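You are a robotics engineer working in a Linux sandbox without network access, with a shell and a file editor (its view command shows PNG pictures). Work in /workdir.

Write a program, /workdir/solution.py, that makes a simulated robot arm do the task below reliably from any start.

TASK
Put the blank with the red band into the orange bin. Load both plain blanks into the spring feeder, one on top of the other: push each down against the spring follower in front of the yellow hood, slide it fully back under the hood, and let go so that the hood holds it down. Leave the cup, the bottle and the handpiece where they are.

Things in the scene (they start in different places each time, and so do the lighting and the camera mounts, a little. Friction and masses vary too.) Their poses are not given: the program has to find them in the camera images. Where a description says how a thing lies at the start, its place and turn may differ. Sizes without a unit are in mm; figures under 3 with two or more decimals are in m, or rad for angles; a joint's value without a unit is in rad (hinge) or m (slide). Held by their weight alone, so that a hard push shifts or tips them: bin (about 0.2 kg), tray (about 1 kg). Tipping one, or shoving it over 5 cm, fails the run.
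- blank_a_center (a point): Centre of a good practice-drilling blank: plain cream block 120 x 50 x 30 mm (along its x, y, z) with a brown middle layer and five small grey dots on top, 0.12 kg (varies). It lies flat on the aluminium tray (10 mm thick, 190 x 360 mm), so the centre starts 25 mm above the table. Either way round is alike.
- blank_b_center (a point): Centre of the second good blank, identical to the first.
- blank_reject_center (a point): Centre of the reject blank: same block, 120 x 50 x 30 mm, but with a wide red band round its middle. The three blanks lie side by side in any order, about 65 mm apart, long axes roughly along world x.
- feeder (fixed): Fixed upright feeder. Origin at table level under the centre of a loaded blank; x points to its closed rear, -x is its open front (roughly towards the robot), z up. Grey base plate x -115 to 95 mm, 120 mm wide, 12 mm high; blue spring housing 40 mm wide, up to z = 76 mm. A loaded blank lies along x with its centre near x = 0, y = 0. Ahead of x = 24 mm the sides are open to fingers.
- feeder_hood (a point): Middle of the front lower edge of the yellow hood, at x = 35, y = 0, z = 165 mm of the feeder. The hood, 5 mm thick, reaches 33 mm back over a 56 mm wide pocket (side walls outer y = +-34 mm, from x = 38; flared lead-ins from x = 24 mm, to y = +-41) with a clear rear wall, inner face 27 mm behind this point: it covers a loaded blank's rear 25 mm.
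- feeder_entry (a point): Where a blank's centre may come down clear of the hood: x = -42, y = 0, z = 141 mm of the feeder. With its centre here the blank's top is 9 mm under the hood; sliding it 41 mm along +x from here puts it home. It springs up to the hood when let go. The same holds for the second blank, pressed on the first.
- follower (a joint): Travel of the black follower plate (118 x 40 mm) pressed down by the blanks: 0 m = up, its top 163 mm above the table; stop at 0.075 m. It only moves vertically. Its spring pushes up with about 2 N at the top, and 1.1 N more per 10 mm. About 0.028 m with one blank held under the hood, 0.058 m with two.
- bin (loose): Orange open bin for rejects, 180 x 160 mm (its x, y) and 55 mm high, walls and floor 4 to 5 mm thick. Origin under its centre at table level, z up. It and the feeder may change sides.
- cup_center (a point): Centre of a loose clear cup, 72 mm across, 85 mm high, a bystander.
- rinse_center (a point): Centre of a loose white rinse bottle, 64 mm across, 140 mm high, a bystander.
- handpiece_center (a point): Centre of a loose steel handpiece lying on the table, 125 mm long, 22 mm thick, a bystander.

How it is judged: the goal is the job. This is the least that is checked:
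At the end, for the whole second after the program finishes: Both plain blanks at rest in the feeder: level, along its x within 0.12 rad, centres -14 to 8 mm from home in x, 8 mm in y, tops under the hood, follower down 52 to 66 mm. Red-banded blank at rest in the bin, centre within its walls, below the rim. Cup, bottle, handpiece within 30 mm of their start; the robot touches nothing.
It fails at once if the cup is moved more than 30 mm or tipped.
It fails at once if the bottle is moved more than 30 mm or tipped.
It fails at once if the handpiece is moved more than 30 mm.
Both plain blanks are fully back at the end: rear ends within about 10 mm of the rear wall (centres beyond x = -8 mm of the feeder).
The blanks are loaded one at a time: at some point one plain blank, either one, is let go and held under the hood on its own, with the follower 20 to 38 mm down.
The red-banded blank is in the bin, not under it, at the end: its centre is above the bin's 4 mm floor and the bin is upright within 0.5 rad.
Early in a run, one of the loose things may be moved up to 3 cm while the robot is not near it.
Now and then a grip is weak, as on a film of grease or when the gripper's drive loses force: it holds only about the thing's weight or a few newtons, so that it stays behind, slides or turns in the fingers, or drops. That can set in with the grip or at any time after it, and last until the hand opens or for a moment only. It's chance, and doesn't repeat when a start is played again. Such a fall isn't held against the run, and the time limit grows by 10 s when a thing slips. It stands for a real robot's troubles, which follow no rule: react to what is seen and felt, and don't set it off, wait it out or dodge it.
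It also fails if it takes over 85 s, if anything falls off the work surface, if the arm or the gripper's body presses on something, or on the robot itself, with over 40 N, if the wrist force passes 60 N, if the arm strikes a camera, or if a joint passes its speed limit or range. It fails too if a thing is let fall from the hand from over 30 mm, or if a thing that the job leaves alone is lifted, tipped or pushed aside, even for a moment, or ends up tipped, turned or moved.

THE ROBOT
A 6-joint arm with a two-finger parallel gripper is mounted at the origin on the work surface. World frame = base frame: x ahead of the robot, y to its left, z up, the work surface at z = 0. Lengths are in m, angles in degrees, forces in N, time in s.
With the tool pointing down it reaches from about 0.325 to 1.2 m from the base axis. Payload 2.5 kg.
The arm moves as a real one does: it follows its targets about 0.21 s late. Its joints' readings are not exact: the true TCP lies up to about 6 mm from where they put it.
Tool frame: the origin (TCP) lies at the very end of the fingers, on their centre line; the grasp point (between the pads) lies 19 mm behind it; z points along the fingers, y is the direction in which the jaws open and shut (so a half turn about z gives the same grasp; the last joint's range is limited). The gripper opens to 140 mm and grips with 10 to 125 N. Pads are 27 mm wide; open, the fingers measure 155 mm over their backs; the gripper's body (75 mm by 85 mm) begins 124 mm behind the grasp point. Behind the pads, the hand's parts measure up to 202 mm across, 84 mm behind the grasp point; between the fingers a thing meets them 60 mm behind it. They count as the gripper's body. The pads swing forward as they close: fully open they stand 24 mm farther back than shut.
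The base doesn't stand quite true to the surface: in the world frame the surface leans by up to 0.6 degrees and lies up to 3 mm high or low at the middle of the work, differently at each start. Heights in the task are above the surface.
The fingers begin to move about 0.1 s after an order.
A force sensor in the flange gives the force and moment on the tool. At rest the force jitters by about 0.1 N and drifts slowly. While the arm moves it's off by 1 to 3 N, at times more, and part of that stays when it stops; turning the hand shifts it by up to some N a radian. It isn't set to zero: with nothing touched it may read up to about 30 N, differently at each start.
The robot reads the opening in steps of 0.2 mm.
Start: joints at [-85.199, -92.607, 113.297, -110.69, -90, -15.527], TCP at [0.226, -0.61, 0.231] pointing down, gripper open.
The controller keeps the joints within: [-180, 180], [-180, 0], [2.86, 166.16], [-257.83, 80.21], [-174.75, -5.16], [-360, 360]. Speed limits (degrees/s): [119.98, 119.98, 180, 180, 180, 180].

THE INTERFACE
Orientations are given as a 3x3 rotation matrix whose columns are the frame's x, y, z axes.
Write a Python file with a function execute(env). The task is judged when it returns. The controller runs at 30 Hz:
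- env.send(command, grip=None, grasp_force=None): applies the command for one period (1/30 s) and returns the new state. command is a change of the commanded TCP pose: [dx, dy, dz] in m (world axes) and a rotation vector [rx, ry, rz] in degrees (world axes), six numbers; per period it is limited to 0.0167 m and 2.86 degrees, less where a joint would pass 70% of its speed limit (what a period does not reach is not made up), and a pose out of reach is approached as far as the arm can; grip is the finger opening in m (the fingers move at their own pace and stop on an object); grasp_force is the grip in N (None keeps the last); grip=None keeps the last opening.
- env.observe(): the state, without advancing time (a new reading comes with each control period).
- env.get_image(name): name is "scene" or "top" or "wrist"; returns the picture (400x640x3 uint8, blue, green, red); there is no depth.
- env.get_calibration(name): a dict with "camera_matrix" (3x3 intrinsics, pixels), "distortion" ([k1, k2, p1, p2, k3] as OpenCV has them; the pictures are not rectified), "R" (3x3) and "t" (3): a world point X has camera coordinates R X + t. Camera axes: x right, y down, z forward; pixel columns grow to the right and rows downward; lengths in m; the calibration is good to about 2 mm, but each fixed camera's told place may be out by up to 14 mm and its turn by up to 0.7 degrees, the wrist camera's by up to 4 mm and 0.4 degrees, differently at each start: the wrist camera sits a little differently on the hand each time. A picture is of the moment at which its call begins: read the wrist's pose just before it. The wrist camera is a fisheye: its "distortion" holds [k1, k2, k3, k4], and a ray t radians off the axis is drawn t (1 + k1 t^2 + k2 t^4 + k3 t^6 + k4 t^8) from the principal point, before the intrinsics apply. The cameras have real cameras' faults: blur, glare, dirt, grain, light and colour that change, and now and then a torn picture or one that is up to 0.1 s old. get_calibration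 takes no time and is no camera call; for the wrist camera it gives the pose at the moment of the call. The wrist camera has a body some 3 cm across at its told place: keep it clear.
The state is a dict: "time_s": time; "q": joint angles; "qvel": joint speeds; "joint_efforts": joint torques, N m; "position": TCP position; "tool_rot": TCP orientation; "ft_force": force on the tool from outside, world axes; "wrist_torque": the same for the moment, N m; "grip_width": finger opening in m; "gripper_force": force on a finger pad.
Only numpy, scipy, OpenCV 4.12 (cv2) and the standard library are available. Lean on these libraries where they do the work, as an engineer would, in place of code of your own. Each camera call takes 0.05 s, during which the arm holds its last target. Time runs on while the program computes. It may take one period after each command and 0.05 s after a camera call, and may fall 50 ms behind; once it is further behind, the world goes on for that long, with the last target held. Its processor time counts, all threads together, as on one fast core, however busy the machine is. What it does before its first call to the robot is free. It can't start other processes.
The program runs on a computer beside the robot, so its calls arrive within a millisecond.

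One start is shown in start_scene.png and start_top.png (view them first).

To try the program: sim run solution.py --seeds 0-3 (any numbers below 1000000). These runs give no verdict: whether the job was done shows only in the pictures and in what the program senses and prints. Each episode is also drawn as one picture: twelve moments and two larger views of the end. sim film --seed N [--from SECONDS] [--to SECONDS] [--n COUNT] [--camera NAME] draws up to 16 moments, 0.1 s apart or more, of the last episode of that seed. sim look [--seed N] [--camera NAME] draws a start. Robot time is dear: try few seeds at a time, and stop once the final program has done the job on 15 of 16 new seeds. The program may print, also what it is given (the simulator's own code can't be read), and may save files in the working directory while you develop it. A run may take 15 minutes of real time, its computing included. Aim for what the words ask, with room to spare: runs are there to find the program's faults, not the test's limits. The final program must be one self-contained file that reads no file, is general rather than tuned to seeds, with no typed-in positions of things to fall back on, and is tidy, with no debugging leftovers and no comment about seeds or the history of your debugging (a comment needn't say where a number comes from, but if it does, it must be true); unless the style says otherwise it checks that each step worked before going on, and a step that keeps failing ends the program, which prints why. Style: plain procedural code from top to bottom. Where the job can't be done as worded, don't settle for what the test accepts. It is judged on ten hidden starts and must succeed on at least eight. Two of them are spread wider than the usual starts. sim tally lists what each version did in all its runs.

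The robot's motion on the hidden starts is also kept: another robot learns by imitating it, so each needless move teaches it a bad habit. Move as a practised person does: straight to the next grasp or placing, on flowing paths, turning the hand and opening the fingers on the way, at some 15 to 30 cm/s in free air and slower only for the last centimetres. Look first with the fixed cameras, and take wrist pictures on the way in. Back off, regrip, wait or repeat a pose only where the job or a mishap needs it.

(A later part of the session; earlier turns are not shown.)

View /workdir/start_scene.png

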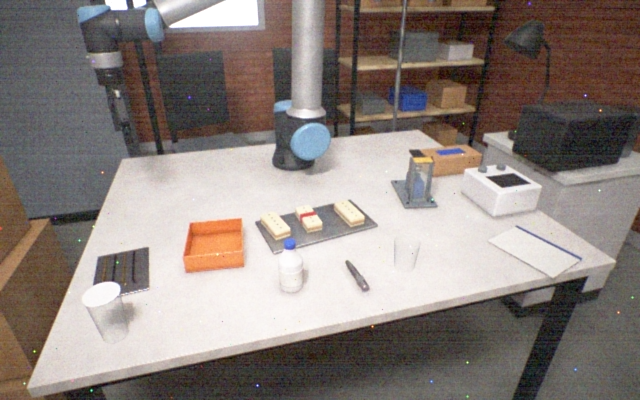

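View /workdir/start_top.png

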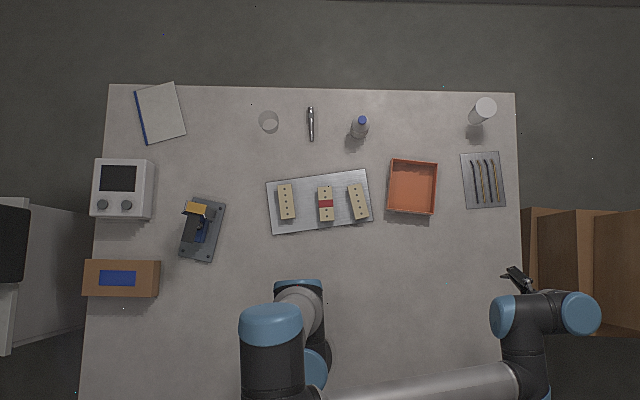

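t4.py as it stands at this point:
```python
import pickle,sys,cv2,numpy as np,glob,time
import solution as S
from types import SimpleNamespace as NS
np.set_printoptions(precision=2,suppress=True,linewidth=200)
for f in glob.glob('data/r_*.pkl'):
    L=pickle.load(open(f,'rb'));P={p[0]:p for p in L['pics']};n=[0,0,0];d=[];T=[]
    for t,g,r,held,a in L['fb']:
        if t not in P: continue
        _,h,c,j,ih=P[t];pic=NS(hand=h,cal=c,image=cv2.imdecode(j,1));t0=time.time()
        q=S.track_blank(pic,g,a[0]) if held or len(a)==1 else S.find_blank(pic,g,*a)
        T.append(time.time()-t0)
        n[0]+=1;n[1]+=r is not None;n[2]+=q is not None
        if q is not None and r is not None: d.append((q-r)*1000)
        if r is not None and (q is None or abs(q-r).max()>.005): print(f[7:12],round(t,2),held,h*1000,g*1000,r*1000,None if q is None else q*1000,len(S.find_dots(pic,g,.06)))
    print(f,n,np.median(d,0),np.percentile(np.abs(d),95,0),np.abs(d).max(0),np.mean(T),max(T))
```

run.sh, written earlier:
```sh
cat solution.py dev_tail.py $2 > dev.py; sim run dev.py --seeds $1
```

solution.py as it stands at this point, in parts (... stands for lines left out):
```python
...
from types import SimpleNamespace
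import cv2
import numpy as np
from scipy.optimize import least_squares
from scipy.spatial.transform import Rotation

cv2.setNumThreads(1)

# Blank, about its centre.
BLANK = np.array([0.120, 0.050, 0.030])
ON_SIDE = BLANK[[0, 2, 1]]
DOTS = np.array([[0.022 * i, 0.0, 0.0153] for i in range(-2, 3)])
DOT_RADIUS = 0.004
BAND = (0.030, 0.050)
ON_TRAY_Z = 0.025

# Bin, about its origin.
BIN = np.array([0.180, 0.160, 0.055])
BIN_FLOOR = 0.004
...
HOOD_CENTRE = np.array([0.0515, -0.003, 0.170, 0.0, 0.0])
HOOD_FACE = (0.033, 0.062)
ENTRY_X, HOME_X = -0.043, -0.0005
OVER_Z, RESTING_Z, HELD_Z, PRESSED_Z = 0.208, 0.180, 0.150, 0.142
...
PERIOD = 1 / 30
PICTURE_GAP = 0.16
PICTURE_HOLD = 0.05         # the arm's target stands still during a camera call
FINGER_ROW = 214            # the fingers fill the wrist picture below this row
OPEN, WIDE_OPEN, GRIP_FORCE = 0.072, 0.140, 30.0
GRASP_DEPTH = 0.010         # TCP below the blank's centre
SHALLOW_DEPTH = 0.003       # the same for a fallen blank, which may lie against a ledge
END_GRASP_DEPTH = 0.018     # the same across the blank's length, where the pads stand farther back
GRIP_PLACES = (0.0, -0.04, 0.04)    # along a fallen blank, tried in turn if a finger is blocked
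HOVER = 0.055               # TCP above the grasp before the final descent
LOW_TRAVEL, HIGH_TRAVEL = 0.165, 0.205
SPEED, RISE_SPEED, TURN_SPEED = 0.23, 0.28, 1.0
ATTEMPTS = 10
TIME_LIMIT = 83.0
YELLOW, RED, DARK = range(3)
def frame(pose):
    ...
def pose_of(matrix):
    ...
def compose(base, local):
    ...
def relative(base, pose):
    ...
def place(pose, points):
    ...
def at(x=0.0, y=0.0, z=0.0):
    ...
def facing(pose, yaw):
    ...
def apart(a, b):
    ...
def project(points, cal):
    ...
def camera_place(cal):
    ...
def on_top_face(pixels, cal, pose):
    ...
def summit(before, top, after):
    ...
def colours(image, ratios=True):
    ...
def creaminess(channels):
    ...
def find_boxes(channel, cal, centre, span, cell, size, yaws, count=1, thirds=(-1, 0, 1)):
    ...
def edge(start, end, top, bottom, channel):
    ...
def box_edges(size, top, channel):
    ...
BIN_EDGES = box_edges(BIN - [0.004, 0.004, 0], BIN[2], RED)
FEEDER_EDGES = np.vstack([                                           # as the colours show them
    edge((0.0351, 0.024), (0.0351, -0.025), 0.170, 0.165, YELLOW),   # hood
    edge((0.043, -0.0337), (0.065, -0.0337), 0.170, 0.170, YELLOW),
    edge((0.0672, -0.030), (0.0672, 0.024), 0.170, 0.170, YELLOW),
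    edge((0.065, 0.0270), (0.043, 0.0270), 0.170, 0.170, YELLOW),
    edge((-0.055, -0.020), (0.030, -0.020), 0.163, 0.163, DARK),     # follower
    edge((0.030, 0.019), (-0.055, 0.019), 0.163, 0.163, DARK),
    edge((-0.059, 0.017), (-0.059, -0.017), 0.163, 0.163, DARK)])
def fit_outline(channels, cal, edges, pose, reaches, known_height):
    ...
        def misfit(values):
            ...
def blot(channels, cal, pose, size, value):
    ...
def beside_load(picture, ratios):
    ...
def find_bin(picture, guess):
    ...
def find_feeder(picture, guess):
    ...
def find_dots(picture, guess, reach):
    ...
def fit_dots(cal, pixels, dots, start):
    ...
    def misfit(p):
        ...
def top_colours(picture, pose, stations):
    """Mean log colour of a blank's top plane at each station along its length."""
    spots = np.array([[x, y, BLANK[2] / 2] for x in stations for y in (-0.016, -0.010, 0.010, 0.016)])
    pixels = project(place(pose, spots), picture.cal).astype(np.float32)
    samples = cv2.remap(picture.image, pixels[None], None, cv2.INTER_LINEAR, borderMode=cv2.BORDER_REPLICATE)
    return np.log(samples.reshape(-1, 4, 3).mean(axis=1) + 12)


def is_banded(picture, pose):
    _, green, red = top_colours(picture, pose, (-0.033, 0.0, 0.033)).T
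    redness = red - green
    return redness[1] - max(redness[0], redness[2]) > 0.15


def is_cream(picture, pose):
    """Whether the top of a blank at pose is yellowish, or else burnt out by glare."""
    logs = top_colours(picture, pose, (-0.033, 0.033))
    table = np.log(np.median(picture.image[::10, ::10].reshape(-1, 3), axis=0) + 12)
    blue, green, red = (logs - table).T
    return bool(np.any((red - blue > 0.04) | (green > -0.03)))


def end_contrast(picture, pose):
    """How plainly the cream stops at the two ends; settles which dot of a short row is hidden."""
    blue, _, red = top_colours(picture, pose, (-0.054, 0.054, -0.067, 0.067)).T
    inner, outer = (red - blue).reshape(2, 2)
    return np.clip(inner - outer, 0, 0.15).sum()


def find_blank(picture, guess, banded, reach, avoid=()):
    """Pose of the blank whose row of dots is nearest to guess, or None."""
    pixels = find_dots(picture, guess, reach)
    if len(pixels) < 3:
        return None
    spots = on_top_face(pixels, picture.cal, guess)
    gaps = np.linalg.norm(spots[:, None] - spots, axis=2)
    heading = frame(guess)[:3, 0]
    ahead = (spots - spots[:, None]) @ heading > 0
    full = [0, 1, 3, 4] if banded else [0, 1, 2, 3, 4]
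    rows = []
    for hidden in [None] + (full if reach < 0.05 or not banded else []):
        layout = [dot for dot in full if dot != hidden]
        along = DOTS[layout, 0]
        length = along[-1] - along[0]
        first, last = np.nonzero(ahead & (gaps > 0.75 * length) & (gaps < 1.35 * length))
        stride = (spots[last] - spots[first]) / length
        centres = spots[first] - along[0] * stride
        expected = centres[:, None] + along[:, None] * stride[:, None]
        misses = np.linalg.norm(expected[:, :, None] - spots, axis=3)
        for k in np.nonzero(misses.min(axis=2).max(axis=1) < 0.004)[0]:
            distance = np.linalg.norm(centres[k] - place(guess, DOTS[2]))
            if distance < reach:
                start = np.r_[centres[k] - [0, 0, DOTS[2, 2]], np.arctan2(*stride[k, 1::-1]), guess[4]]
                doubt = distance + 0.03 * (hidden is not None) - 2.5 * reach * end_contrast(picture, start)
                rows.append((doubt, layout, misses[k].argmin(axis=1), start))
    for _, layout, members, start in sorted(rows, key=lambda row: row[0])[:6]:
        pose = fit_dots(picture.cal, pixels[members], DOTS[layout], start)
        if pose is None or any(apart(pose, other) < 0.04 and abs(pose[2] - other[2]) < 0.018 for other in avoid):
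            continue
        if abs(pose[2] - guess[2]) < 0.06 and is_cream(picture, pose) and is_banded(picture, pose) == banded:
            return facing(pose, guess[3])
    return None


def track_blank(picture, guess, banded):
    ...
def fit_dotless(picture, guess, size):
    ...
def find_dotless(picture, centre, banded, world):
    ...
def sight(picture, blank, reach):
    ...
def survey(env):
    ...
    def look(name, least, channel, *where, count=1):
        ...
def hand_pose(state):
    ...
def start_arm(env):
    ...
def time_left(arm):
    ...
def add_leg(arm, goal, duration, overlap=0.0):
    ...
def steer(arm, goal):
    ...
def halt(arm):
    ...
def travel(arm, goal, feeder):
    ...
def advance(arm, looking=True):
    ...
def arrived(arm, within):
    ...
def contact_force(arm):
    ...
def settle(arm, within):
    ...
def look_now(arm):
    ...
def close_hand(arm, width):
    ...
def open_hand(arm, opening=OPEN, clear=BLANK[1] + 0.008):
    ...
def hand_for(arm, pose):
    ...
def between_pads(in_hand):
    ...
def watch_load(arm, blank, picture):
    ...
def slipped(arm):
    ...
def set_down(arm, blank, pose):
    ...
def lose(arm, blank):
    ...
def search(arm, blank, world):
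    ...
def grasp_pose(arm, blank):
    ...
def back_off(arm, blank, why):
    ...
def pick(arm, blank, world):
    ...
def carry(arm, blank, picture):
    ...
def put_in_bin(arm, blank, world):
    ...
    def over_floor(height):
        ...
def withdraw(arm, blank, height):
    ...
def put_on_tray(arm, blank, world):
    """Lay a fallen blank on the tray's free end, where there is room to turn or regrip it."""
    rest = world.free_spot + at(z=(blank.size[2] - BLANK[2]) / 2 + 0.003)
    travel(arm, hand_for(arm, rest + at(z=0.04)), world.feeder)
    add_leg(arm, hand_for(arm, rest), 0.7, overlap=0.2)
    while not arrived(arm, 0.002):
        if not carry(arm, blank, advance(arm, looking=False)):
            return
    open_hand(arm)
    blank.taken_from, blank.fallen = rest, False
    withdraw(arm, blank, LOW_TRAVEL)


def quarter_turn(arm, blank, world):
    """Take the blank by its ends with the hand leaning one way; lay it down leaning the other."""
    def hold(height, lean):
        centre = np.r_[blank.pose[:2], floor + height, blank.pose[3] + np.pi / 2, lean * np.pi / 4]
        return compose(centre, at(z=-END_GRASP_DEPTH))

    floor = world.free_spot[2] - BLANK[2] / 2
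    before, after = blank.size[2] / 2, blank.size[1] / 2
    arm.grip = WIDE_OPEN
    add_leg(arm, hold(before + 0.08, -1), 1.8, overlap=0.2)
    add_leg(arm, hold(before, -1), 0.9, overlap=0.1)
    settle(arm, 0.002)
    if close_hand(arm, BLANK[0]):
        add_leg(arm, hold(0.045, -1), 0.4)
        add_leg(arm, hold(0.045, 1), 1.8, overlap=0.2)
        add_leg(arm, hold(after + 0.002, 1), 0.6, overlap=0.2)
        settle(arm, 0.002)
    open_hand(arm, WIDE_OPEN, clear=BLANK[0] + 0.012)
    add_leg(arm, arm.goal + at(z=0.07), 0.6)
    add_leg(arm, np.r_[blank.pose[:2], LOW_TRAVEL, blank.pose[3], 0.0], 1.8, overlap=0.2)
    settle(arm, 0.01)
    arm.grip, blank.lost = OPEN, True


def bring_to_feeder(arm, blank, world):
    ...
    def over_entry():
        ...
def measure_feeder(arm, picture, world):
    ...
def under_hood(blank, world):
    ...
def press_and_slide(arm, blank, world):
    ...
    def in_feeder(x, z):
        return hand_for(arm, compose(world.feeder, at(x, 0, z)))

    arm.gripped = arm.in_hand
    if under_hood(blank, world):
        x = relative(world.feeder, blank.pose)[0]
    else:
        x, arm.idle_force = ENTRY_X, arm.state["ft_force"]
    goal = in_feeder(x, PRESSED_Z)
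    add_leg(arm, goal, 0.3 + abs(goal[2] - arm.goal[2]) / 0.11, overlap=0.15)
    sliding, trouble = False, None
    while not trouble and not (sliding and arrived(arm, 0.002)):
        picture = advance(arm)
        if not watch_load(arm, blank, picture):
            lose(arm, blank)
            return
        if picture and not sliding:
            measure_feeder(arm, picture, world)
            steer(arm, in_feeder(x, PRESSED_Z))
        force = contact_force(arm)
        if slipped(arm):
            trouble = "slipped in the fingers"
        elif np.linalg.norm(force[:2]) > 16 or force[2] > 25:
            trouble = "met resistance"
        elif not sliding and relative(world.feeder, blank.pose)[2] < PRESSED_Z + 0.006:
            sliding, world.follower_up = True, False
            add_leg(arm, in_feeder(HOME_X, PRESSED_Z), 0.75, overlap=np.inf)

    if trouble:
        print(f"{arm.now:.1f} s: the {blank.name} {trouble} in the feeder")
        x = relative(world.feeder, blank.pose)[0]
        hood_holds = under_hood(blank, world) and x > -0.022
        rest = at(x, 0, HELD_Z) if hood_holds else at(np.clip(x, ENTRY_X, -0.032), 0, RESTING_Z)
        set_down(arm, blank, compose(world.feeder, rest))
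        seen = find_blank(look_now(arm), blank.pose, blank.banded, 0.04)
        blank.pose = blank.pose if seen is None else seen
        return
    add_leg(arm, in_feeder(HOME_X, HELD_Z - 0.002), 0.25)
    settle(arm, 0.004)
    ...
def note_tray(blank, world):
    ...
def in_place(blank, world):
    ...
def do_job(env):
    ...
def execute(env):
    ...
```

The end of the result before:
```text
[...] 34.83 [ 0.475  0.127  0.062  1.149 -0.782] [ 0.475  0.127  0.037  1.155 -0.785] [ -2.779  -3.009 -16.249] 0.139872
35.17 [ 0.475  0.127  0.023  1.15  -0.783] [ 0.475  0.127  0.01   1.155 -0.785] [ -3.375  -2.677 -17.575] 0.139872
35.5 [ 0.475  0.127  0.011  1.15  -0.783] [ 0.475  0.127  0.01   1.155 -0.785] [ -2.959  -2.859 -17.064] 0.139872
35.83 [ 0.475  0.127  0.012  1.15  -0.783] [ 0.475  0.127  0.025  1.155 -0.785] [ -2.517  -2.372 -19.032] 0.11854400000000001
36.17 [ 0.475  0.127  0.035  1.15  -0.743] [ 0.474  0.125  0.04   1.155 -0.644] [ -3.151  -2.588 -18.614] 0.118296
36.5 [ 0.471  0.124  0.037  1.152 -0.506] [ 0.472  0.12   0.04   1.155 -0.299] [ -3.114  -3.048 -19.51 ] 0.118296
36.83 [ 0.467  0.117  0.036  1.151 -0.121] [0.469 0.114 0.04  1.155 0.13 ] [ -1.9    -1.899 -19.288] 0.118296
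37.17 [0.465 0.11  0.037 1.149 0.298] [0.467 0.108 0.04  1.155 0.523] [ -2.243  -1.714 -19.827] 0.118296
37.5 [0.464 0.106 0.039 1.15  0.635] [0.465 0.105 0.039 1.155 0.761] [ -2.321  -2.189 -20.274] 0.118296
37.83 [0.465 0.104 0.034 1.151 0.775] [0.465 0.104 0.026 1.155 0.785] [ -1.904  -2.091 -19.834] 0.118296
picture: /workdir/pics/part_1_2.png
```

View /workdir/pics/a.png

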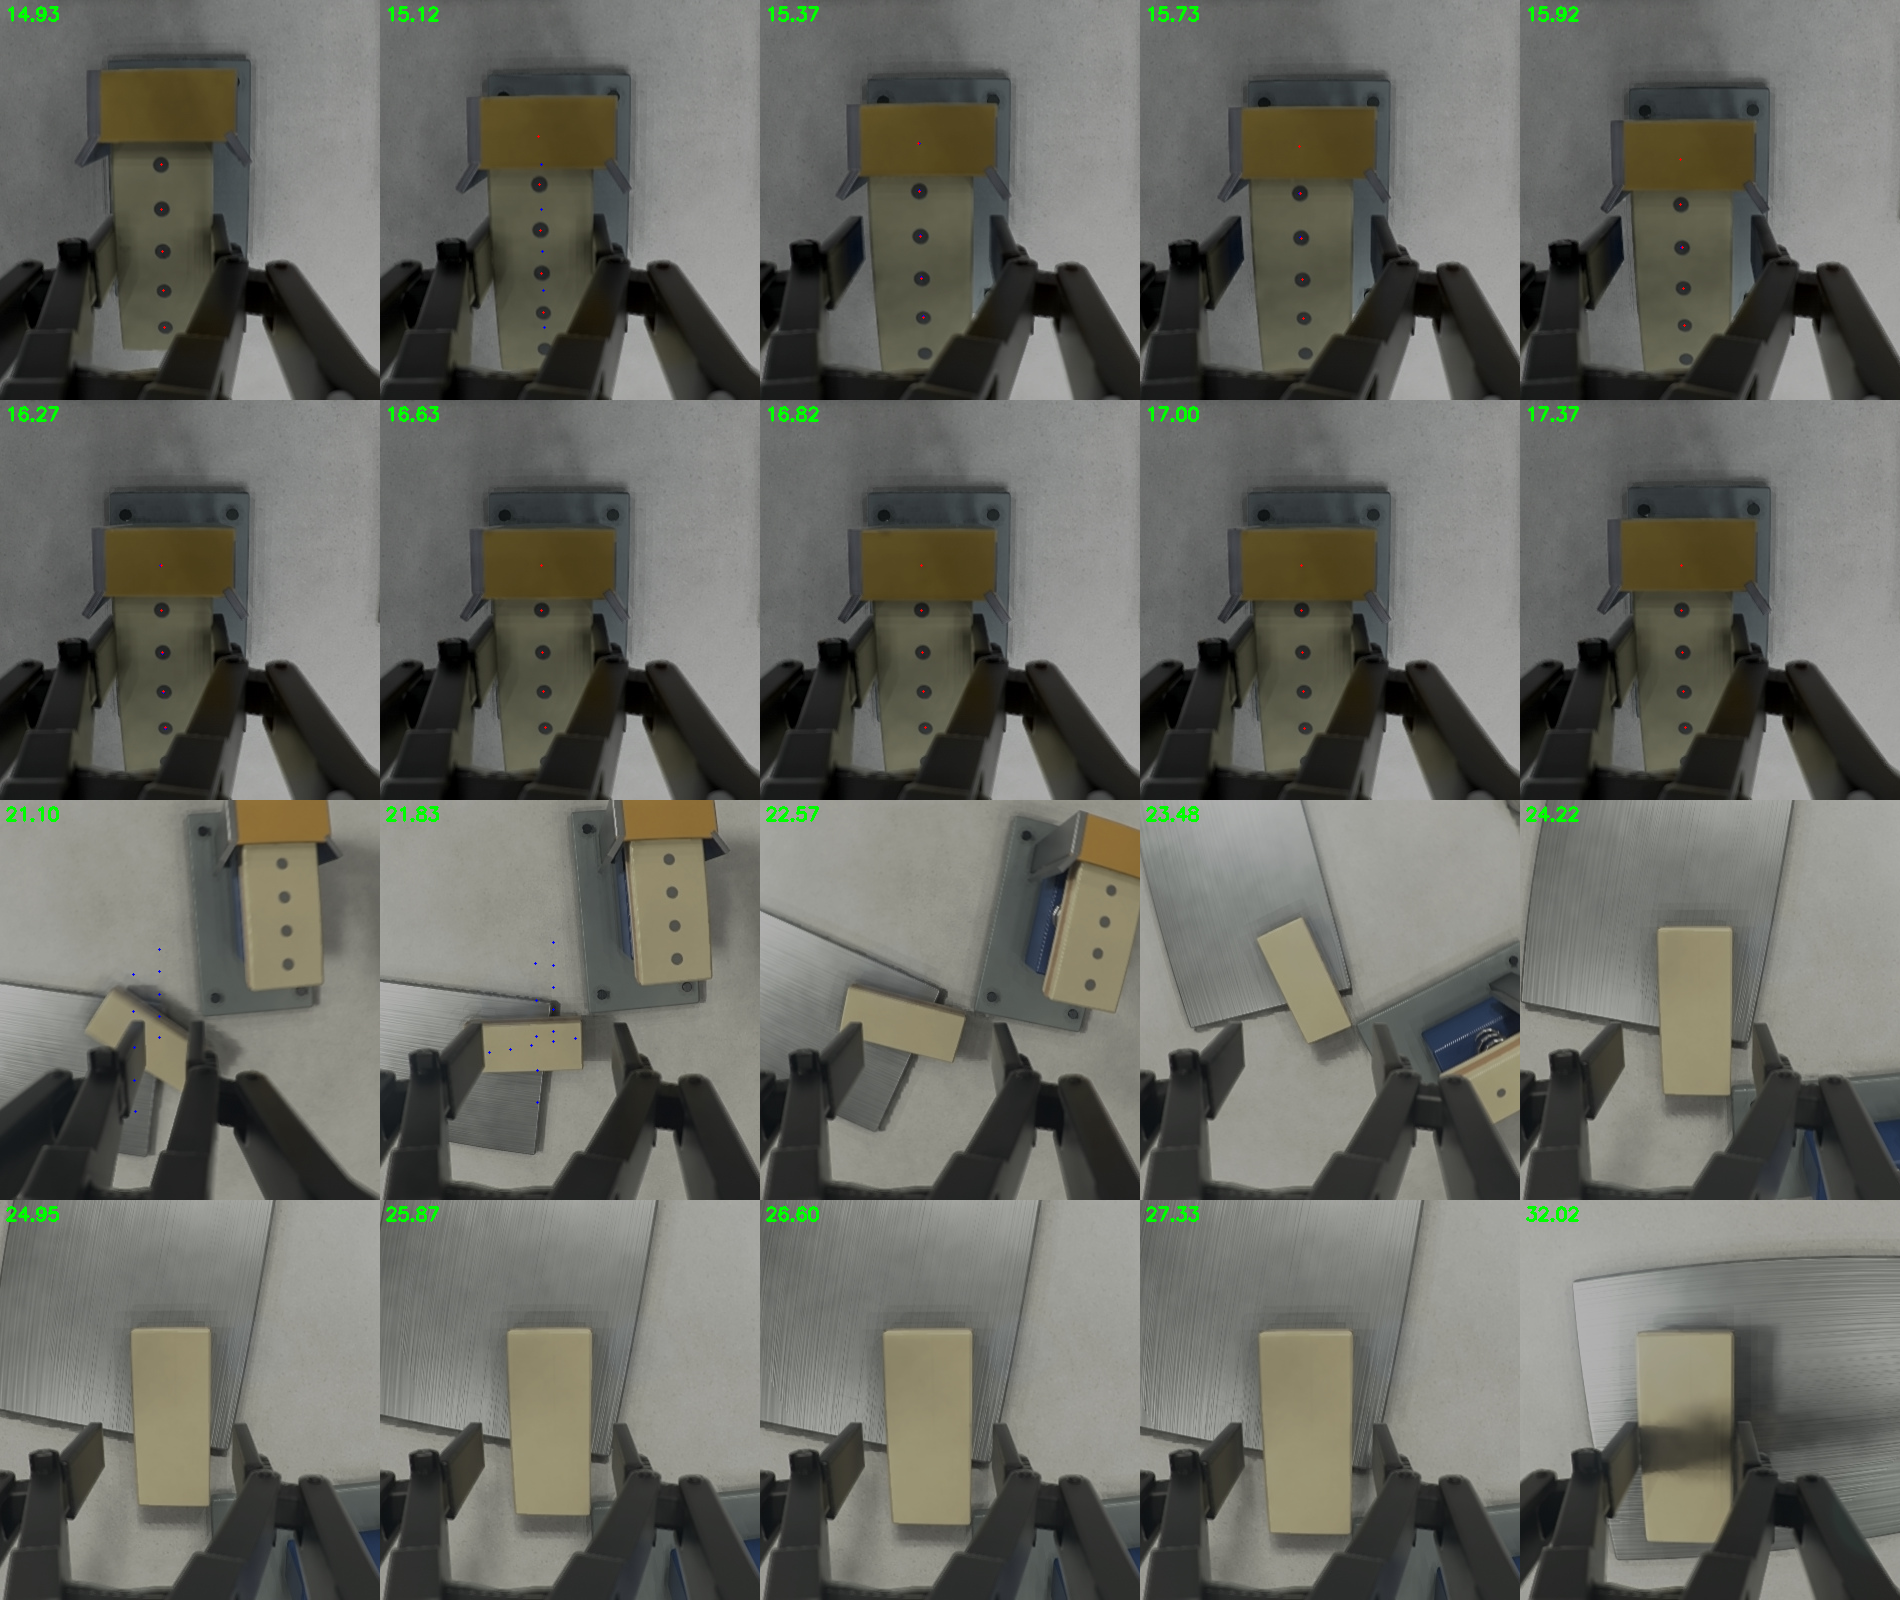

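```bash
cd /workdir; python3 - <<'E'
exec(open('ed.py').read())
rep('"""Mean log colour of a blank\'s top plane at each station along its length."""','"""Log colours of a blank\'s top plane: four spots beside the dots at each station along it."""')
rep("(-0.016, -0.010, 0.010, 0.016)","(-0.012, -0.007, 0.007, 0.012)")
rep("samples.reshape(-1, 4, 3).mean(axis=1) + 12)","samples.reshape(-1, 4, 3) + 12.0)")
rep("(-0.033, 0.0, 0.033)).T","(-0.033, 0.0, 0.033)).mean(axis=1).T")
rep("(-0.033, 0.033))\n","(-0.033, 0.033)).mean(axis=1)\n")
between("    blue, _, red = top_colours","def find_blank",'''    logs = top_colours(picture, pose, (-0.011, 0.033, -0.054, 0.054, -0.067, 0.067))
    middle, inner, outer = np.sort(logs[..., 2] - logs[..., 0], axis=1)[:, 2:].mean(axis=1).reshape(3, 2)
    under_the_hood = inner > middle.min() + 0.25
    return np.sum(np.clip(inner - outer, 0, 0.15) * ~under_the_hood)


''')
rep("hold(before + 0.08, -1), 1.8","hold(before + 0.08, -1), 2.2")
rep("hold(0.045, 1), 1.8","hold(0.045, 1), 2.3")
rep("hold(after + 0.002, 1), 0.6","hold(after + 0.007, 1), 0.6")
rep("0.0], 1.8, overlap","0.0], 2.2, overlap")
rep("BLANK[2]) / 2 + 0.003)","BLANK[2]) / 2 + 0.005)")
save()
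E
python3 t4.py | cut -c1-230
```

```text
data/r_16745_5975.pkl [107, 95, 95] [0. 0. 0. 0. 0.] [0.01 0.01 0.03 0.13 0.  ] [0.01 0.03 0.04 0.21 0.  ] 0.0055250675878792165 0.018019437789916992
16717 15.37 False [499.59 293.84 130.1  130.25  -0.45] [510.94 295.64 146.62 127.92  -0.  ] [510.71 295.58 148.14 131.7   -0.  ] [488.58 292.85 147.15 127.44  -0.  ] 34
16717 15.55 False [497.42 293.57 130.32 130.37  -0.28] [510.71 295.58 148.14 131.7   -0.  ] [510.74 295.61 148.29 132.    -0.  ] [488.75 292.8  147.72 129.59  -0.  ] 31
16717 15.73 False [501.08 294.01 132.69 130.77  -0.15] [510.74 295.61 148.29 132.     0.  ] [510.89 295.46 148.88 132.6    0.  ] [488.66 292.75 147.56 127.23   0.  ] 33
data/r_16717_6069.pkl [101, 101, 101] [0. 0. 0. 0. 0.] [0.01 0.02 0.04 0.13 0.  ] [22.24  2.81  1.33  5.36  0.  ] 0.003861061417230285 0.012658119201660156
data/r_16788_5915.pkl [69, 17, 17] [0. 0. 0. 0. 0.] [0.01 0.02 0.06 0.14 0.  ] [0.01 0.03 0.06 0.14 0.  ] 0.005343637604644333 0.014666557312011719
data/r_16501_5939.pkl [132, 111, 111] [0. 0. 0. 0. 0.] [0.01 0.01 0.04 0.17 0.  ] [0.35 0.24 0.07 0.58 0.  ] 0.0044983444791851625 0.0230410099029541
data/r_16877_6064.pkl [89, 84, 84] [0. 0. 0. 0. 0.] [0.01 0.   0.03 0.08 0.  ] [0.01 0.04 0.07 0.23 0.  ] 0.0038746983817454133 0.014373302459716797
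16740 14.93 False [ 486.46  308.27  208.19 -301.96   -0.34] [ 488.58  265.02   23.39 -320.17    0.  ] [  585.45   191.81    64.16 -1749.58  -308.27] [  593.98   188.49    -1.26 -1704.67     0.  ] 40
16740 23.73 False [ 480.13  399.    320.27 1302.97   -0.14] [ 571.45  398.8    23.39 1302.75    0.  ] [ 805.48  465.69   19.9   493.16 -856.81] [ 824.97  464.03  -20.81  420.21 -619.81] 7
data/r_16740_6001.pkl [148, 46, 49] [0. 0. 0. 0. 0.] [0.18 0.14 0.49 0.54 0.  ] [ 19.49   3.32  65.41  72.95 308.27] 0.006428124131383123 0.021188974380493164
data/r_16950_5630.pkl [93, 87, 87] [0. 0. 0. 0. 0.] [0.01 0.   0.03 0.06 0.  ] [0.01 0.02 0.04 0.14 0.  ] 0.004102994036930863 0.01478123664855957
data/r_16471_6123.pkl [139, 123, 124] [0. 0. 0. 0. 0.] [0.01 0.01 0.04 0.16 0.  ] [0.5  0.21 0.66 0.46 0.  ] 0.005469891664793165 0.024134397506713867
data/r_16530_5871.pkl [97, 92, 95] [0. 0. 0. 0. 0.] [0.01 0.01 0.04 0.09 0.  ] [0.02 0.02 0.05 0.17 0.  ] 0.004443522581120127 0.015259981155395508
16881 17.67 False [ 540.79 -239.35  233.04 1036.96 -301.49] [ 563.9  -181.89   81.73 1463.32 -451.36] [ 559.13 -184.54   35.67 1487.66  366.51] [ 559.28 -181.99   23.35 1488.62  306.62] 39
16881 18.03 False [ 560.18 -196.11  196.45 1363.91 -385.52] [ 561.52 -183.22   58.7  1475.49  -42.42] [ 563.53 -176.83   80.57 1429.42 -830.63] [ 563.37 -176.55   76.45 1431.27 -816.86] 40
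16881 18.4 False [ 563.58 -182.24  124.87 1466.9  -220.3 ] [ 563.53 -181.89   80.57 1463.32 -451.36] [ 568.32 -161.71  102.48 1421.34 -688.3 ] [ 568.43 -161.67  103.9  1420.65 -694.27] 34
data/r_16881_5993.pkl [186, 135, 135] [0. 0. 0. 0. 0.] [0.01 0.03 0.06 0.16 0.  ] [ 0.16  2.55 12.32  1.86 59.89] 0.007428026968433011 0.0377042293548584
data/r_16471_6077.pkl [145, 145, 145] [0. 0. 0. 0. 0.] [0.01 0.01 0.03 0.09 0.  ] [0.01 0.04 0.09 0.2  0.  ] 0.00444198805710365 0.011091947555541992
data/r_16544_5992.pkl [91, 72, 72] [0. 0. 0. 0. 0.] [0.01 0.01 0.03 0.09 0.  ] [0.01 0.03 0.04 0.18 0.  ] 0.004167826621087043 0.022798776626586914
data/r_16649_6228.pkl [119, 115, 115] [0. 0. 0. 0. 0.] [0.01 0.01 0.03 0.12 0.  ] [0.22 0.15 0.29 1.06 0.  ] 0.0032933940406606977 0.00949406623840332
data/r_16788_6109.pkl [90, 82, 82] [0. 0. 0. 0. 0.] [0.01 0.   0.04 0.11 0.  ] [0.02 0.03 0.07 0.36 0.  ] 0.003998865021599664 0.015482902526855469
data/r_16484_6034.pkl [96, 95, 96] [0. 0. 0. 0. 0.] [0.01 0.01 0.05 0.05 0.  ] [0.02 0.05 0.08 0.25 0.  ] 0.0037290528416633606 0.012782573699951172
16922 21.99 True [ 503.69  406.97  131.81 -300.58   -0.6 ] [ 500.25  408.07  155.08 -302.13    0.1 ] [ 513.75  403.98  166.4  -299.42    0.1 ] [ 492.72  410.47  166.4  -299.38    0.1 ] 22
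data/r_16922_5747.pkl [108, 107, 107] [0. 0. 0. 0. 0.] [0.01 0.01 0.04 0.12 0.  ] [21.02  6.49  1.26  1.56  0.  ] 0.00347081599412141 0.010558843612670898
data/r_16559_6126.pkl [102, 101, 101] [0. 0. 0. 0. 0.] [0.01 0.   0.03 0.14 0.  ] [0.02 0.03 0.06 0.26 0.  ] 0.0031518819285374063 0.013026714324951172
```

```bash
cd /workdir; python3 - <<'E'
exec(open('ed.py').read())
rep("""        blank.pose = blank.pose if seen is None else seen
""","""        blank.pose = blank.pose if seen is None else seen
        if relative(world.feeder, blank.pose)[0] > 0.004:    # inside the rear wall: one dot out
            blank.pose = compose(blank.pose, at(x=-DOT_SPACING))
""")
rep("DOTS = np.array([[0.022 * i,","DOT_SPACING = 0.022\nDOTS = np.array([[DOT_SPACING * i,")
save()
E
sh run.sh 2-4 "modes.py inj.py" | grep -v 'drawn\|key'; awk 'length>115' solution.py; python3 -m pyflakes solution.py 2>&1 | head; sed -n 1,310p solution.py
```

```text
seed 2: ran (58.83 s, 0.22 s of it while the program computed)
  peaks (forces smoothed over 0.04 s; joint_speed as a share of its limit): {'wrist_N': 31.5, 'joint_speed': 0.56}
  printed:
       mode (3, 'carry', 'drop', 0.08)
    7.9 s: the reject is in place
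       seated mm [ -0.7  -0.4 149.2   3.6  -0. ] grip [ 0.2 -0.6  8.7  0.4  0.7] feeder [ 0.564  -0.3017 -0.0052 -0.0937  0.    ] table -0.0047 7
    16.1 s: the first blank is in place
       inject at 20.49
    21.0 s: the second blank left the fingers
       seated mm [ -0.8  -0.6 149.2   3.   -0. ] grip [ 0.3 -0.6  9.2 -1.   0.7] feeder [ 0.564  -0.3017 -0.0052 -0.0937  0.    ] table -0.0047 7
    56.6 s: the second blank is in place
seed 3: ran (32.75 s, 0.18 s of it while the program computed)
  peaks (forces smoothed over 0.04 s; joint_speed as a share of its limit): {'wrist_N': 15.72, 'joint_speed': 0.32}
  printed:
       mode (3, 'slide', 'weak', 0.001)
    7.4 s: the reject is in place
    11.5 s: the first blank slipped as it was lifted
       inject at 16.50
    16.8 s: the first blank slipped in the fingers in the feeder
       seated mm [-32.4   0.1 176.3   0.9  -0. ] grip [0.  0.3 9.1 1.7 0.7] feeder [ 0.5163  0.4032 -0.002  -0.2997  0.    ] table -0.0048 8
    19.8 s: the first blank slipped in the fingers in the feeder
       seated mm [-42.6  -0.3 178.1  -1.8  -0. ] grip [-0.1  0.2 10.6 -0.7  0.3] feeder [ 0.5163  0.4032 -0.002  -0.2997  0.    ] table -0.0048 8
       seated mm [ -0.4   0.2 149.7  -1.1  -0. ] grip [-0.1  0.3 10.2  0.3  0.2] feeder [ 0.5163  0.4032 -0.002  -0.2997  0.    ] table -0.0048 8
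    23.7 s: the first blank is in place
       seated mm [ -0.1   0.2 149.8  -2.7  -0. ] grip [0.1 0.3 8.4 1.6 0.7] feeder [ 0.5163  0.4032 -0.002  -0.2997  0.    ] table -0.0048 8
    30.6 s: the second blank is in place
seed 4: ran (27.35 s, 0.15 s of it while the program computed)
  peaks (forces smoothed over 0.04 s; joint_speed as a share of its limit): {'wrist_N': 12.24, 'joint_speed': 0.28}
  printed:
       mode (2, 'slide', 'weak', 0.014)
    7.6 s: the reject is in place
       inject at 14.89
    15.1 s: the first blank slipped in the fingers in the feeder
       seated mm [-16.1   0.  150.9   0.3  -0. ] grip [ 0.2  0.4  8.2 -0.5  0.7] feeder [ 0.5047  0.295  -0.0033  0.1264  0.    ] table -0.0021 7
       seated mm [ -0.1  -0.1 151.6   3.   -0. ] grip [-0.3  0.3  9.5 -1.5  0.4] feeder [ 0.5047  0.295  -0.0033  0.1264  0.    ] table -0.0021 7
    17.9 s: the first blank is in place
       seated mm [ -0.1  -0.1 151.5   3.9  -0. ] grip [ 0.2  0.4  8.3 -0.6  0.6] feeder [ 0.5047  0.295  -0.0033  0.1264  0.    ] table -0.0021 7
    25.2 s: the second blank is in place
3 run
    hood, = look("the hood", 0.08, yellow - red, middle + at(z=HOOD_CENTRE[2]), table, 0.005, HOOD_FACE, ahead[::3])
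    band, = look("the red band", 0.08, red, middle + at(z=ON_TRAY_Z + BLANK[2] / 2), table, 0.005, BAND, around[::5])
"""Put the red-banded blank in the bin and load both plain blanks into the spring feeder.

The top camera gives a rough layout; wrist pictures taken on the way refine it and
watch the blank in the fingers. A pose is [x, y, z, yaw, pitch] in m and rad. The hand's
pose is that of the TCP with z pointing up, so a hand pointing down has pitch 0.
"""
from types import SimpleNamespace

import cv2
import numpy as np
from scipy.optimize import least_squares
from scipy.spatial.transform import Rotation

cv2.setNumThreads(1)

# Blank, about its centre.
BLANK = np.array([0.120, 0.050, 0.030])
ON_SIDE = BLANK[[0, 2, 1]]
DOT_SPACING = 0.022
DOTS = np.array([[DOT_SPACING * i, 0.0, 0.0153] for i in range(-2, 3)])
DOT_RADIUS = 0.004
BAND = (0.030, 0.050)
ON_TRAY_Z = 0.025

# Bin, about its origin.
BIN = np.array([0.180, 0.160, 0.055])
BIN_FLOOR = 0.004

# Feeder, in its own frame; heights are those of a blank's centre.
HOOD_CENTRE = np.array([0.0515, -0.003, 0.170, 0.0, 0.0])
HOOD_FACE = (0.033, 0.062)
ENTRY_X, HOME_X = -0.043, -0.0005
OVER_Z, RESTING_Z, HELD_Z, PRESSED_Z = 0.208, 0.180, 0.150, 0.142

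# Hand and motion.
PERIOD = 1 / 30
PICTURE_GAP = 0.16
PICTURE_HOLD = 0.05         # the arm's target stands still during a camera call
FINGER_ROW = 214            # the fingers fill the wrist picture below this row
OPEN, WIDE_OPEN, GRIP_FORCE = 0.072, 0.140, 30.0
GRASP_DEPTH = 0.010         # TCP below the blank's centre
SHALLOW_DEPTH = 0.003       # the same for a fallen blank, which may lie against a ledge
END_GRASP_DEPTH = 0.018     # the same across the blank's length, where the pads stand farther back
GRIP_PLACES = (0.0, -0.04, 0.04)    # along a fallen blank, tried in turn if a finger is blocked
HOVER = 0.055               # TCP above the grasp before the final descent
LOW_TRAVEL, HIGH_TRAVEL = 0.165, 0.205
SPEED, RISE_SPEED, TURN_SPEED = 0.23, 0.28, 1.0
ATTEMPTS = 10
TIME_LIMIT = 83.0

YELLOW, RED, DARK = range(3)


# ---------------------------------------------------------------- poses

def frame(pose):
    matrix = np.eye(4)
    matrix[:3, :3] = Rotation.from_euler("ZY", pose[3:]).as_matrix()
    matrix[:3, 3] = pose[:3]
    return matrix


def pose_of(matrix):
    yaw = np.arctan2(matrix[1, 0], matrix[0, 0])
    return np.r_[matrix[:3, 3], yaw, -np.arcsin(np.clip(matrix[2, 0], -1, 1))]


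def compose(base, local):
    return pose_of(frame(base) @ frame(local))


def relative(base, pose):
    return pose_of(np.linalg.inv(frame(base)) @ frame(pose))


def place(pose, points):
    matrix = frame(pose)
    return points @ matrix[:3, :3].T + matrix[:3, 3]


def at(x=0.0, y=0.0, z=0.0):
    return np.array([x, y, z, 0.0, 0.0])


def facing(pose, yaw):
    """The same box, named by whichever of its two ends points nearer to yaw."""
    turns = np.round((yaw - pose[3]) / np.pi)
    return np.r_[pose[:3], pose[3] + turns * np.pi, pose[4] * (-1) ** turns]


def apart(a, b):
    return np.linalg.norm(a[:2] - b[:2])


# ---------------------------------------------------------------- pictures

def project(points, cal):
    seen = np.reshape(points, (1, -1, 3)) @ cal["R"].T + cal["t"]
    model = cv2.fisheye if len(cal["distortion"]) == 4 else cv2
    pixels, _ = model.projectPoints(seen, np.zeros(3), np.zeros(3),
                                    cal["camera_matrix"], cal["distortion"])
    return pixels.reshape(-1, 2)


def camera_place(cal):
    return -cal["R"].T @ cal["t"]


def on_top_face(pixels, cal, pose):
    """Where the rays of wrist pixels meet the plane of a blank's top."""
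    rays = cv2.fisheye.undistortPoints(pixels[None], cal["camera_matrix"], cal["distortion"])[0]
    rays = np.c_[rays, np.ones(len(rays))] @ cal["R"]
    normal, eye = frame(pose)[:3, 2], camera_place(cal)
    return eye + rays * ((place(pose, DOTS[2]) - eye) @ normal / (rays @ normal))[:, None]


def summit(before, top, after):
    """Offset of a parabola's peak from the middle of three samples."""
    return (before - after) / (2 * np.minimum(before + after - 2 * top, -1e-9))


def colours(image, ratios=True):
    """Yellowness, redness and darkness. Ratios ignore shade; differences keep edges in place."""
    image = cv2.GaussianBlur(image.astype(np.float32), (0, 0), 0.7) + 12
    image = cv2.log(image) if ratios else image / np.median(image[::10, ::10])
    mixed = cv2.transform(image, np.float32([[-1, 0.5, 0.5], [0, -1, 1], [0, -0.5, -0.5]]))
    return mixed - np.median(mixed[::10, ::10].reshape(-1, 3), axis=0)


def creaminess(channels):
    return np.clip(channels[..., YELLOW], -0.05, 0.3) - 1.5 * np.clip(channels[..., RED] - 0.06, 0, 0.3)


def find_boxes(channel, cal, centre, span, cell, size, yaws, count=1, thirds=(-1, 0, 1)):
    """Best (contrast, pose) of level rectangles that are brighter than all four of their sides.

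    The search covers span metres about centre, at centre's height, in steps of cell.
    Each of the given thirds of the rectangle's length has to be bright.
    """
    length, width, third, rim = (2 * int(max(v / cell - 1, 0) / 2) + 1
                                 for v in (*size, size[0] / 3, size[1] / 3))
    half = np.hypot(*span) / 2 + size[0] / 2 + size[1] / 2
    knots = 2 * int(half / cell / 8) + 2
    side = 8 * knots
    ticks = (np.arange(knots) - (knots - 1) / 2) * 8 * cell
    grid = np.stack([*np.meshgrid(ticks, ticks), np.zeros((knots, knots))], -1) + centre[:3]
    lookup = project(grid, cal).reshape(knots, knots, 2).astype(np.float32)
    plan = cv2.remap(channel, cv2.resize(lookup, (side, side)), None, cv2.INTER_LINEAR)
    middle = (side - 1) / 2
    allowed = np.zeros_like(plan)
    reach = np.array(span) / 2 / cell
    cv2.rectangle(allowed, np.int32(middle - reach), np.int32(middle + reach), 1, -1)

    found = []
    for yaw in yaws:
        turn = cv2.getRotationMatrix2D((middle, middle), np.degrees(yaw), 1)
        view = cv2.warpAffine(plan, turn, (side, side))
        parts, ends, flanks = (cv2.blur(view, k) for k in ((third, width), (rim, width), (length, rim)))
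        inside = np.minimum.reduce([np.roll(parts, s * ((length - third) // 2), 1) for s in thirds])
        outside = np.maximum.reduce(
            [np.roll(ends, s * ((length + rim) // 2 + 1), 1) for s in (-1, 1)]
            + [np.roll(flanks, s * ((width + rim) // 2 + 1), 0) for s in (-1, 1)])
        score = (inside - outside) * cv2.warpAffine(allowed, turn, (side, side))
        for _ in range(count):
            _, contrast, _, spot = cv2.minMaxLoc(score)
            offset = (cv2.invertAffineTransform(turn) @ [*spot, 1] - middle) * cell
            found.append((contrast, np.r_[centre[:2] + offset, centre[2], yaw, 0.0]))
            cv2.circle(score, spot, width, 0, -1)
    best = []
    for contrast, pose in sorted(found, key=lambda f: -f[0]):
        if all(apart(pose, other) > size[1] for _, other in best):
            best.append((contrast, pose))
    return best[:count]


def edge(start, end, top, bottom, channel):
    """Samples of an upright face whose outside lies to the right of start -> end.

    Each row is x, y, top z, bottom z, outward x, outward y, channel.
    """
    along = np.subtract(end, start)
    length = np.linalg.norm(along)
    spots = np.linspace(start, end, 20)
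    rest = [top, bottom, along[1] / length, -along[0] / length, channel]
    return np.c_[spots, np.tile(rest, (len(spots), 1))]


def box_edges(size, top, channel):
    corners = np.array([[1, -1], [1, 1], [-1, 1], [-1, -1], [1, -1]]) * size[:2] / 2
    return np.vstack([edge(0.96 * a + 0.04 * b, 0.04 * a + 0.96 * b, top, top - size[2], channel)
                      for a, b in zip(corners, corners[1:])])


BIN_EDGES = box_edges(BIN - [0.004, 0.004, 0], BIN[2], RED)
FEEDER_EDGES = np.vstack([                                           # as the colours show them
    edge((0.0351, 0.024), (0.0351, -0.025), 0.170, 0.165, YELLOW),   # hood
    edge((0.043, -0.0337), (0.065, -0.0337), 0.170, 0.170, YELLOW),
    edge((0.0672, -0.030), (0.0672, 0.024), 0.170, 0.170, YELLOW),
    edge((0.065, 0.0270), (0.043, 0.0270), 0.170, 0.170, YELLOW),
    edge((-0.055, -0.020), (0.030, -0.020), 0.163, 0.163, DARK),     # follower
    edge((0.030, 0.019), (-0.055, 0.019), 0.163, 0.163, DARK),
    edge((-0.059, 0.017), (-0.059, -0.017), 0.163, 0.163, DARK)])


def fit_outline(channels, cal, edges, pose, reaches, known_height):
    """Level pose that lays the outline on the picture's edges (or None), and how many samples fit.

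    Edges are sought within each of reaches pixels in turn. NaN pixels are hidden.
    """
    normals = np.c_[edges[:, 4:6], np.zeros(len(edges))]
    rows = np.arange(len(edges))
    free = [0, 1, 3] if known_height else [0, 1, 2, 3]
    for reach in reaches:
        eye = relative(pose, at(*camera_place(cal)))[:2]
        face_shows = np.sum((eye - edges[:, :2]) * edges[:, 4:6], axis=1) > 0
        points = np.c_[edges[:, :2], np.where(face_shows, edges[:, 3], edges[:, 2])]
        pixels = project(place(pose, points), cal)
        outward = project(place(pose, points + 0.001 * normals), cal) - pixels
        outward /= np.linalg.norm(outward, axis=1, keepdims=True)
        offsets = np.arange(-reach - 3, reach + 4)
        probes = (pixels[:, None] + offsets[:, None] * outward[:, None]).astype(np.float32)
        profile = cv2.remap(channels, probes, None, cv2.INTER_LINEAR, borderValue=(np.nan,) * 3)
        profile = profile[rows, :, edges[:, 6].astype(int)]
        drop = np.nan_to_num(profile[:, :-2] - profile[:, 2:])
        peak = 2 + np.argmax(drop[:, 2:-2], axis=1)
        before, top, after = (drop[rows, peak + k] for k in (-1, 0, 1))
        good = (top > 0.08) & (top >= np.maximum(before, after)) & (before * after != 0)
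        if good.sum() < 24:
            return None, 0
        shift = offsets[peak + 1] + summit(before, top, after)
        targets = (pixels + shift[:, None] * outward)[good]
        points, outward = points[good], outward[good]

        def misfit(values):
            trial = pose.copy()
            trial[free] = values
            return np.sum((project(place(trial, points), cal) - targets) * outward, axis=1)

        fit = least_squares(misfit, pose[free], loss="soft_l1", f_scale=max(0.4, reach / 15),
                            x_scale="jac", max_nfev=8)
        pose = pose.copy()
        pose[free] = fit.x
    fitting = normals[good][np.abs(fit.fun) < reaches[-1] / 2]
    pinned = min(np.sum(np.abs(fitting[:, :2]) > 0.5, axis=0)) >= 9
    return (pose, len(fitting)) if pinned else (None, 0)


def blot(channels, cal, pose, size, value):
    """Paint over the box of the given size at pose."""
    corners = np.array([[x, y, z] for x in (-1, 1) for y in (-1, 1) for z in (-1, 1)]) * size / 2
    cv2.fillConvexPoly(channels, cv2.convexHull(np.int32(project(place(pose, corners), cal))), (value,) * 3)


def beside_load(picture, ratios):
    """The picture's colours with the fingers and any held blank hidden."""
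    channels = colours(picture.image, ratios)
    if picture.in_hand is not None:
        blot(channels, picture.cal, compose(picture.hand, picture.in_hand), BLANK + 0.004, np.nan)
    channels[FINGER_ROW:] = np.nan
    return channels


def find_bin(picture, guess):
    """Pose of the bin from its orange outline, or None."""
    channels = np.clip(beside_load(picture, ratios=True), 0, 0.25)
    return fit_outline(channels, picture.cal, BIN_EDGES, guess, (60, 25, 10), known_height=True)[0]


def find_feeder(picture, guess):
    """Pose of the empty feeder from its hood and follower, or None."""
    channels = beside_load(picture, ratios=False)
    (contrast, hood), = find_boxes(np.nan_to_num(channels[..., YELLOW]), picture.cal,
                                   compose(guess, HOOD_CENTRE), (0.09, 0.09), 0.002, HOOD_FACE,
                                   guess[3] + np.radians(np.arange(-20, 21, 4)))
    if contrast < 0.1:
        return None
    guess = compose(hood, -HOOD_CENTRE)
    return fit_outline(channels, picture.cal, FEEDER_EDGES, guess, (6, 3, 3), known_height=False)[0]


def find_dots(picture, guess, reach):
    """Pixels of the dot-shaped dark spots around a guessed blank, however faint."""
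    cal = picture.cal
    scale = cal["camera_matrix"][0, 0] / np.linalg.norm(place(guess, DOTS[2]) - camera_place(cal))
    centre = project(place(guess, DOTS[2]), cal)[0]
    margin = scale * (reach + 0.06)
    low, high = (np.clip(centre + s * margin, 0, picture.image.shape[1::-1]).astype(int) for s in (-1, 1))
    size = int(1.6 * scale * DOT_RADIUS) + 1
    if min(high - low) < 2 * size + 8:
        return np.empty((0, 2))
    patch = picture.image[low[1]:high[1], low[0]:high[0]].astype(np.float32)
    grey = cv2.GaussianBlur(cv2.log(patch[..., 1] + patch[..., 2] + 24), (0, 0), 1.0)
    ticks = np.arange(-size, size + 1)
    disc = np.clip(np.hypot(*np.meshgrid(ticks, ticks)) - scale * DOT_RADIUS, -1, 1).astype(np.float32)
    likeness = cv2.matchTemplate(grey - grey.max(), disc, cv2.TM_CCOEFF_NORMED)
    depth = cv2.matchTemplate(grey - grey.max(), disc / disc.size, cv2.TM_CCOEFF)
    peaks = (depth == cv2.dilate(depth, np.ones((7, 7)))) & (likeness > 0.5) & (depth > 0.003)
    y, x = np.nonzero(peaks[1:-1, 1:-1])
    best = np.argsort(-likeness[y + 1, x + 1])[:40]
    y, x = y[best] + 1, x[best] + 1
    across = summit(depth[y, x - 1], depth[y, x], depth[y, x + 1])
    down = summit(depth[y - 1, x], depth[y, x], depth[y + 1, x])
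    return np.c_[x + across, y + down] + low + size


def fit_dots(cal, pixels, dots, start):
    """Pose from matched dots, or None; the pitch of start is kept unless the dots contradict it."""
    def misfit(p):
        return (project(place(np.r_[p, start[len(p):]], dots), cal) - pixels).ravel()
```

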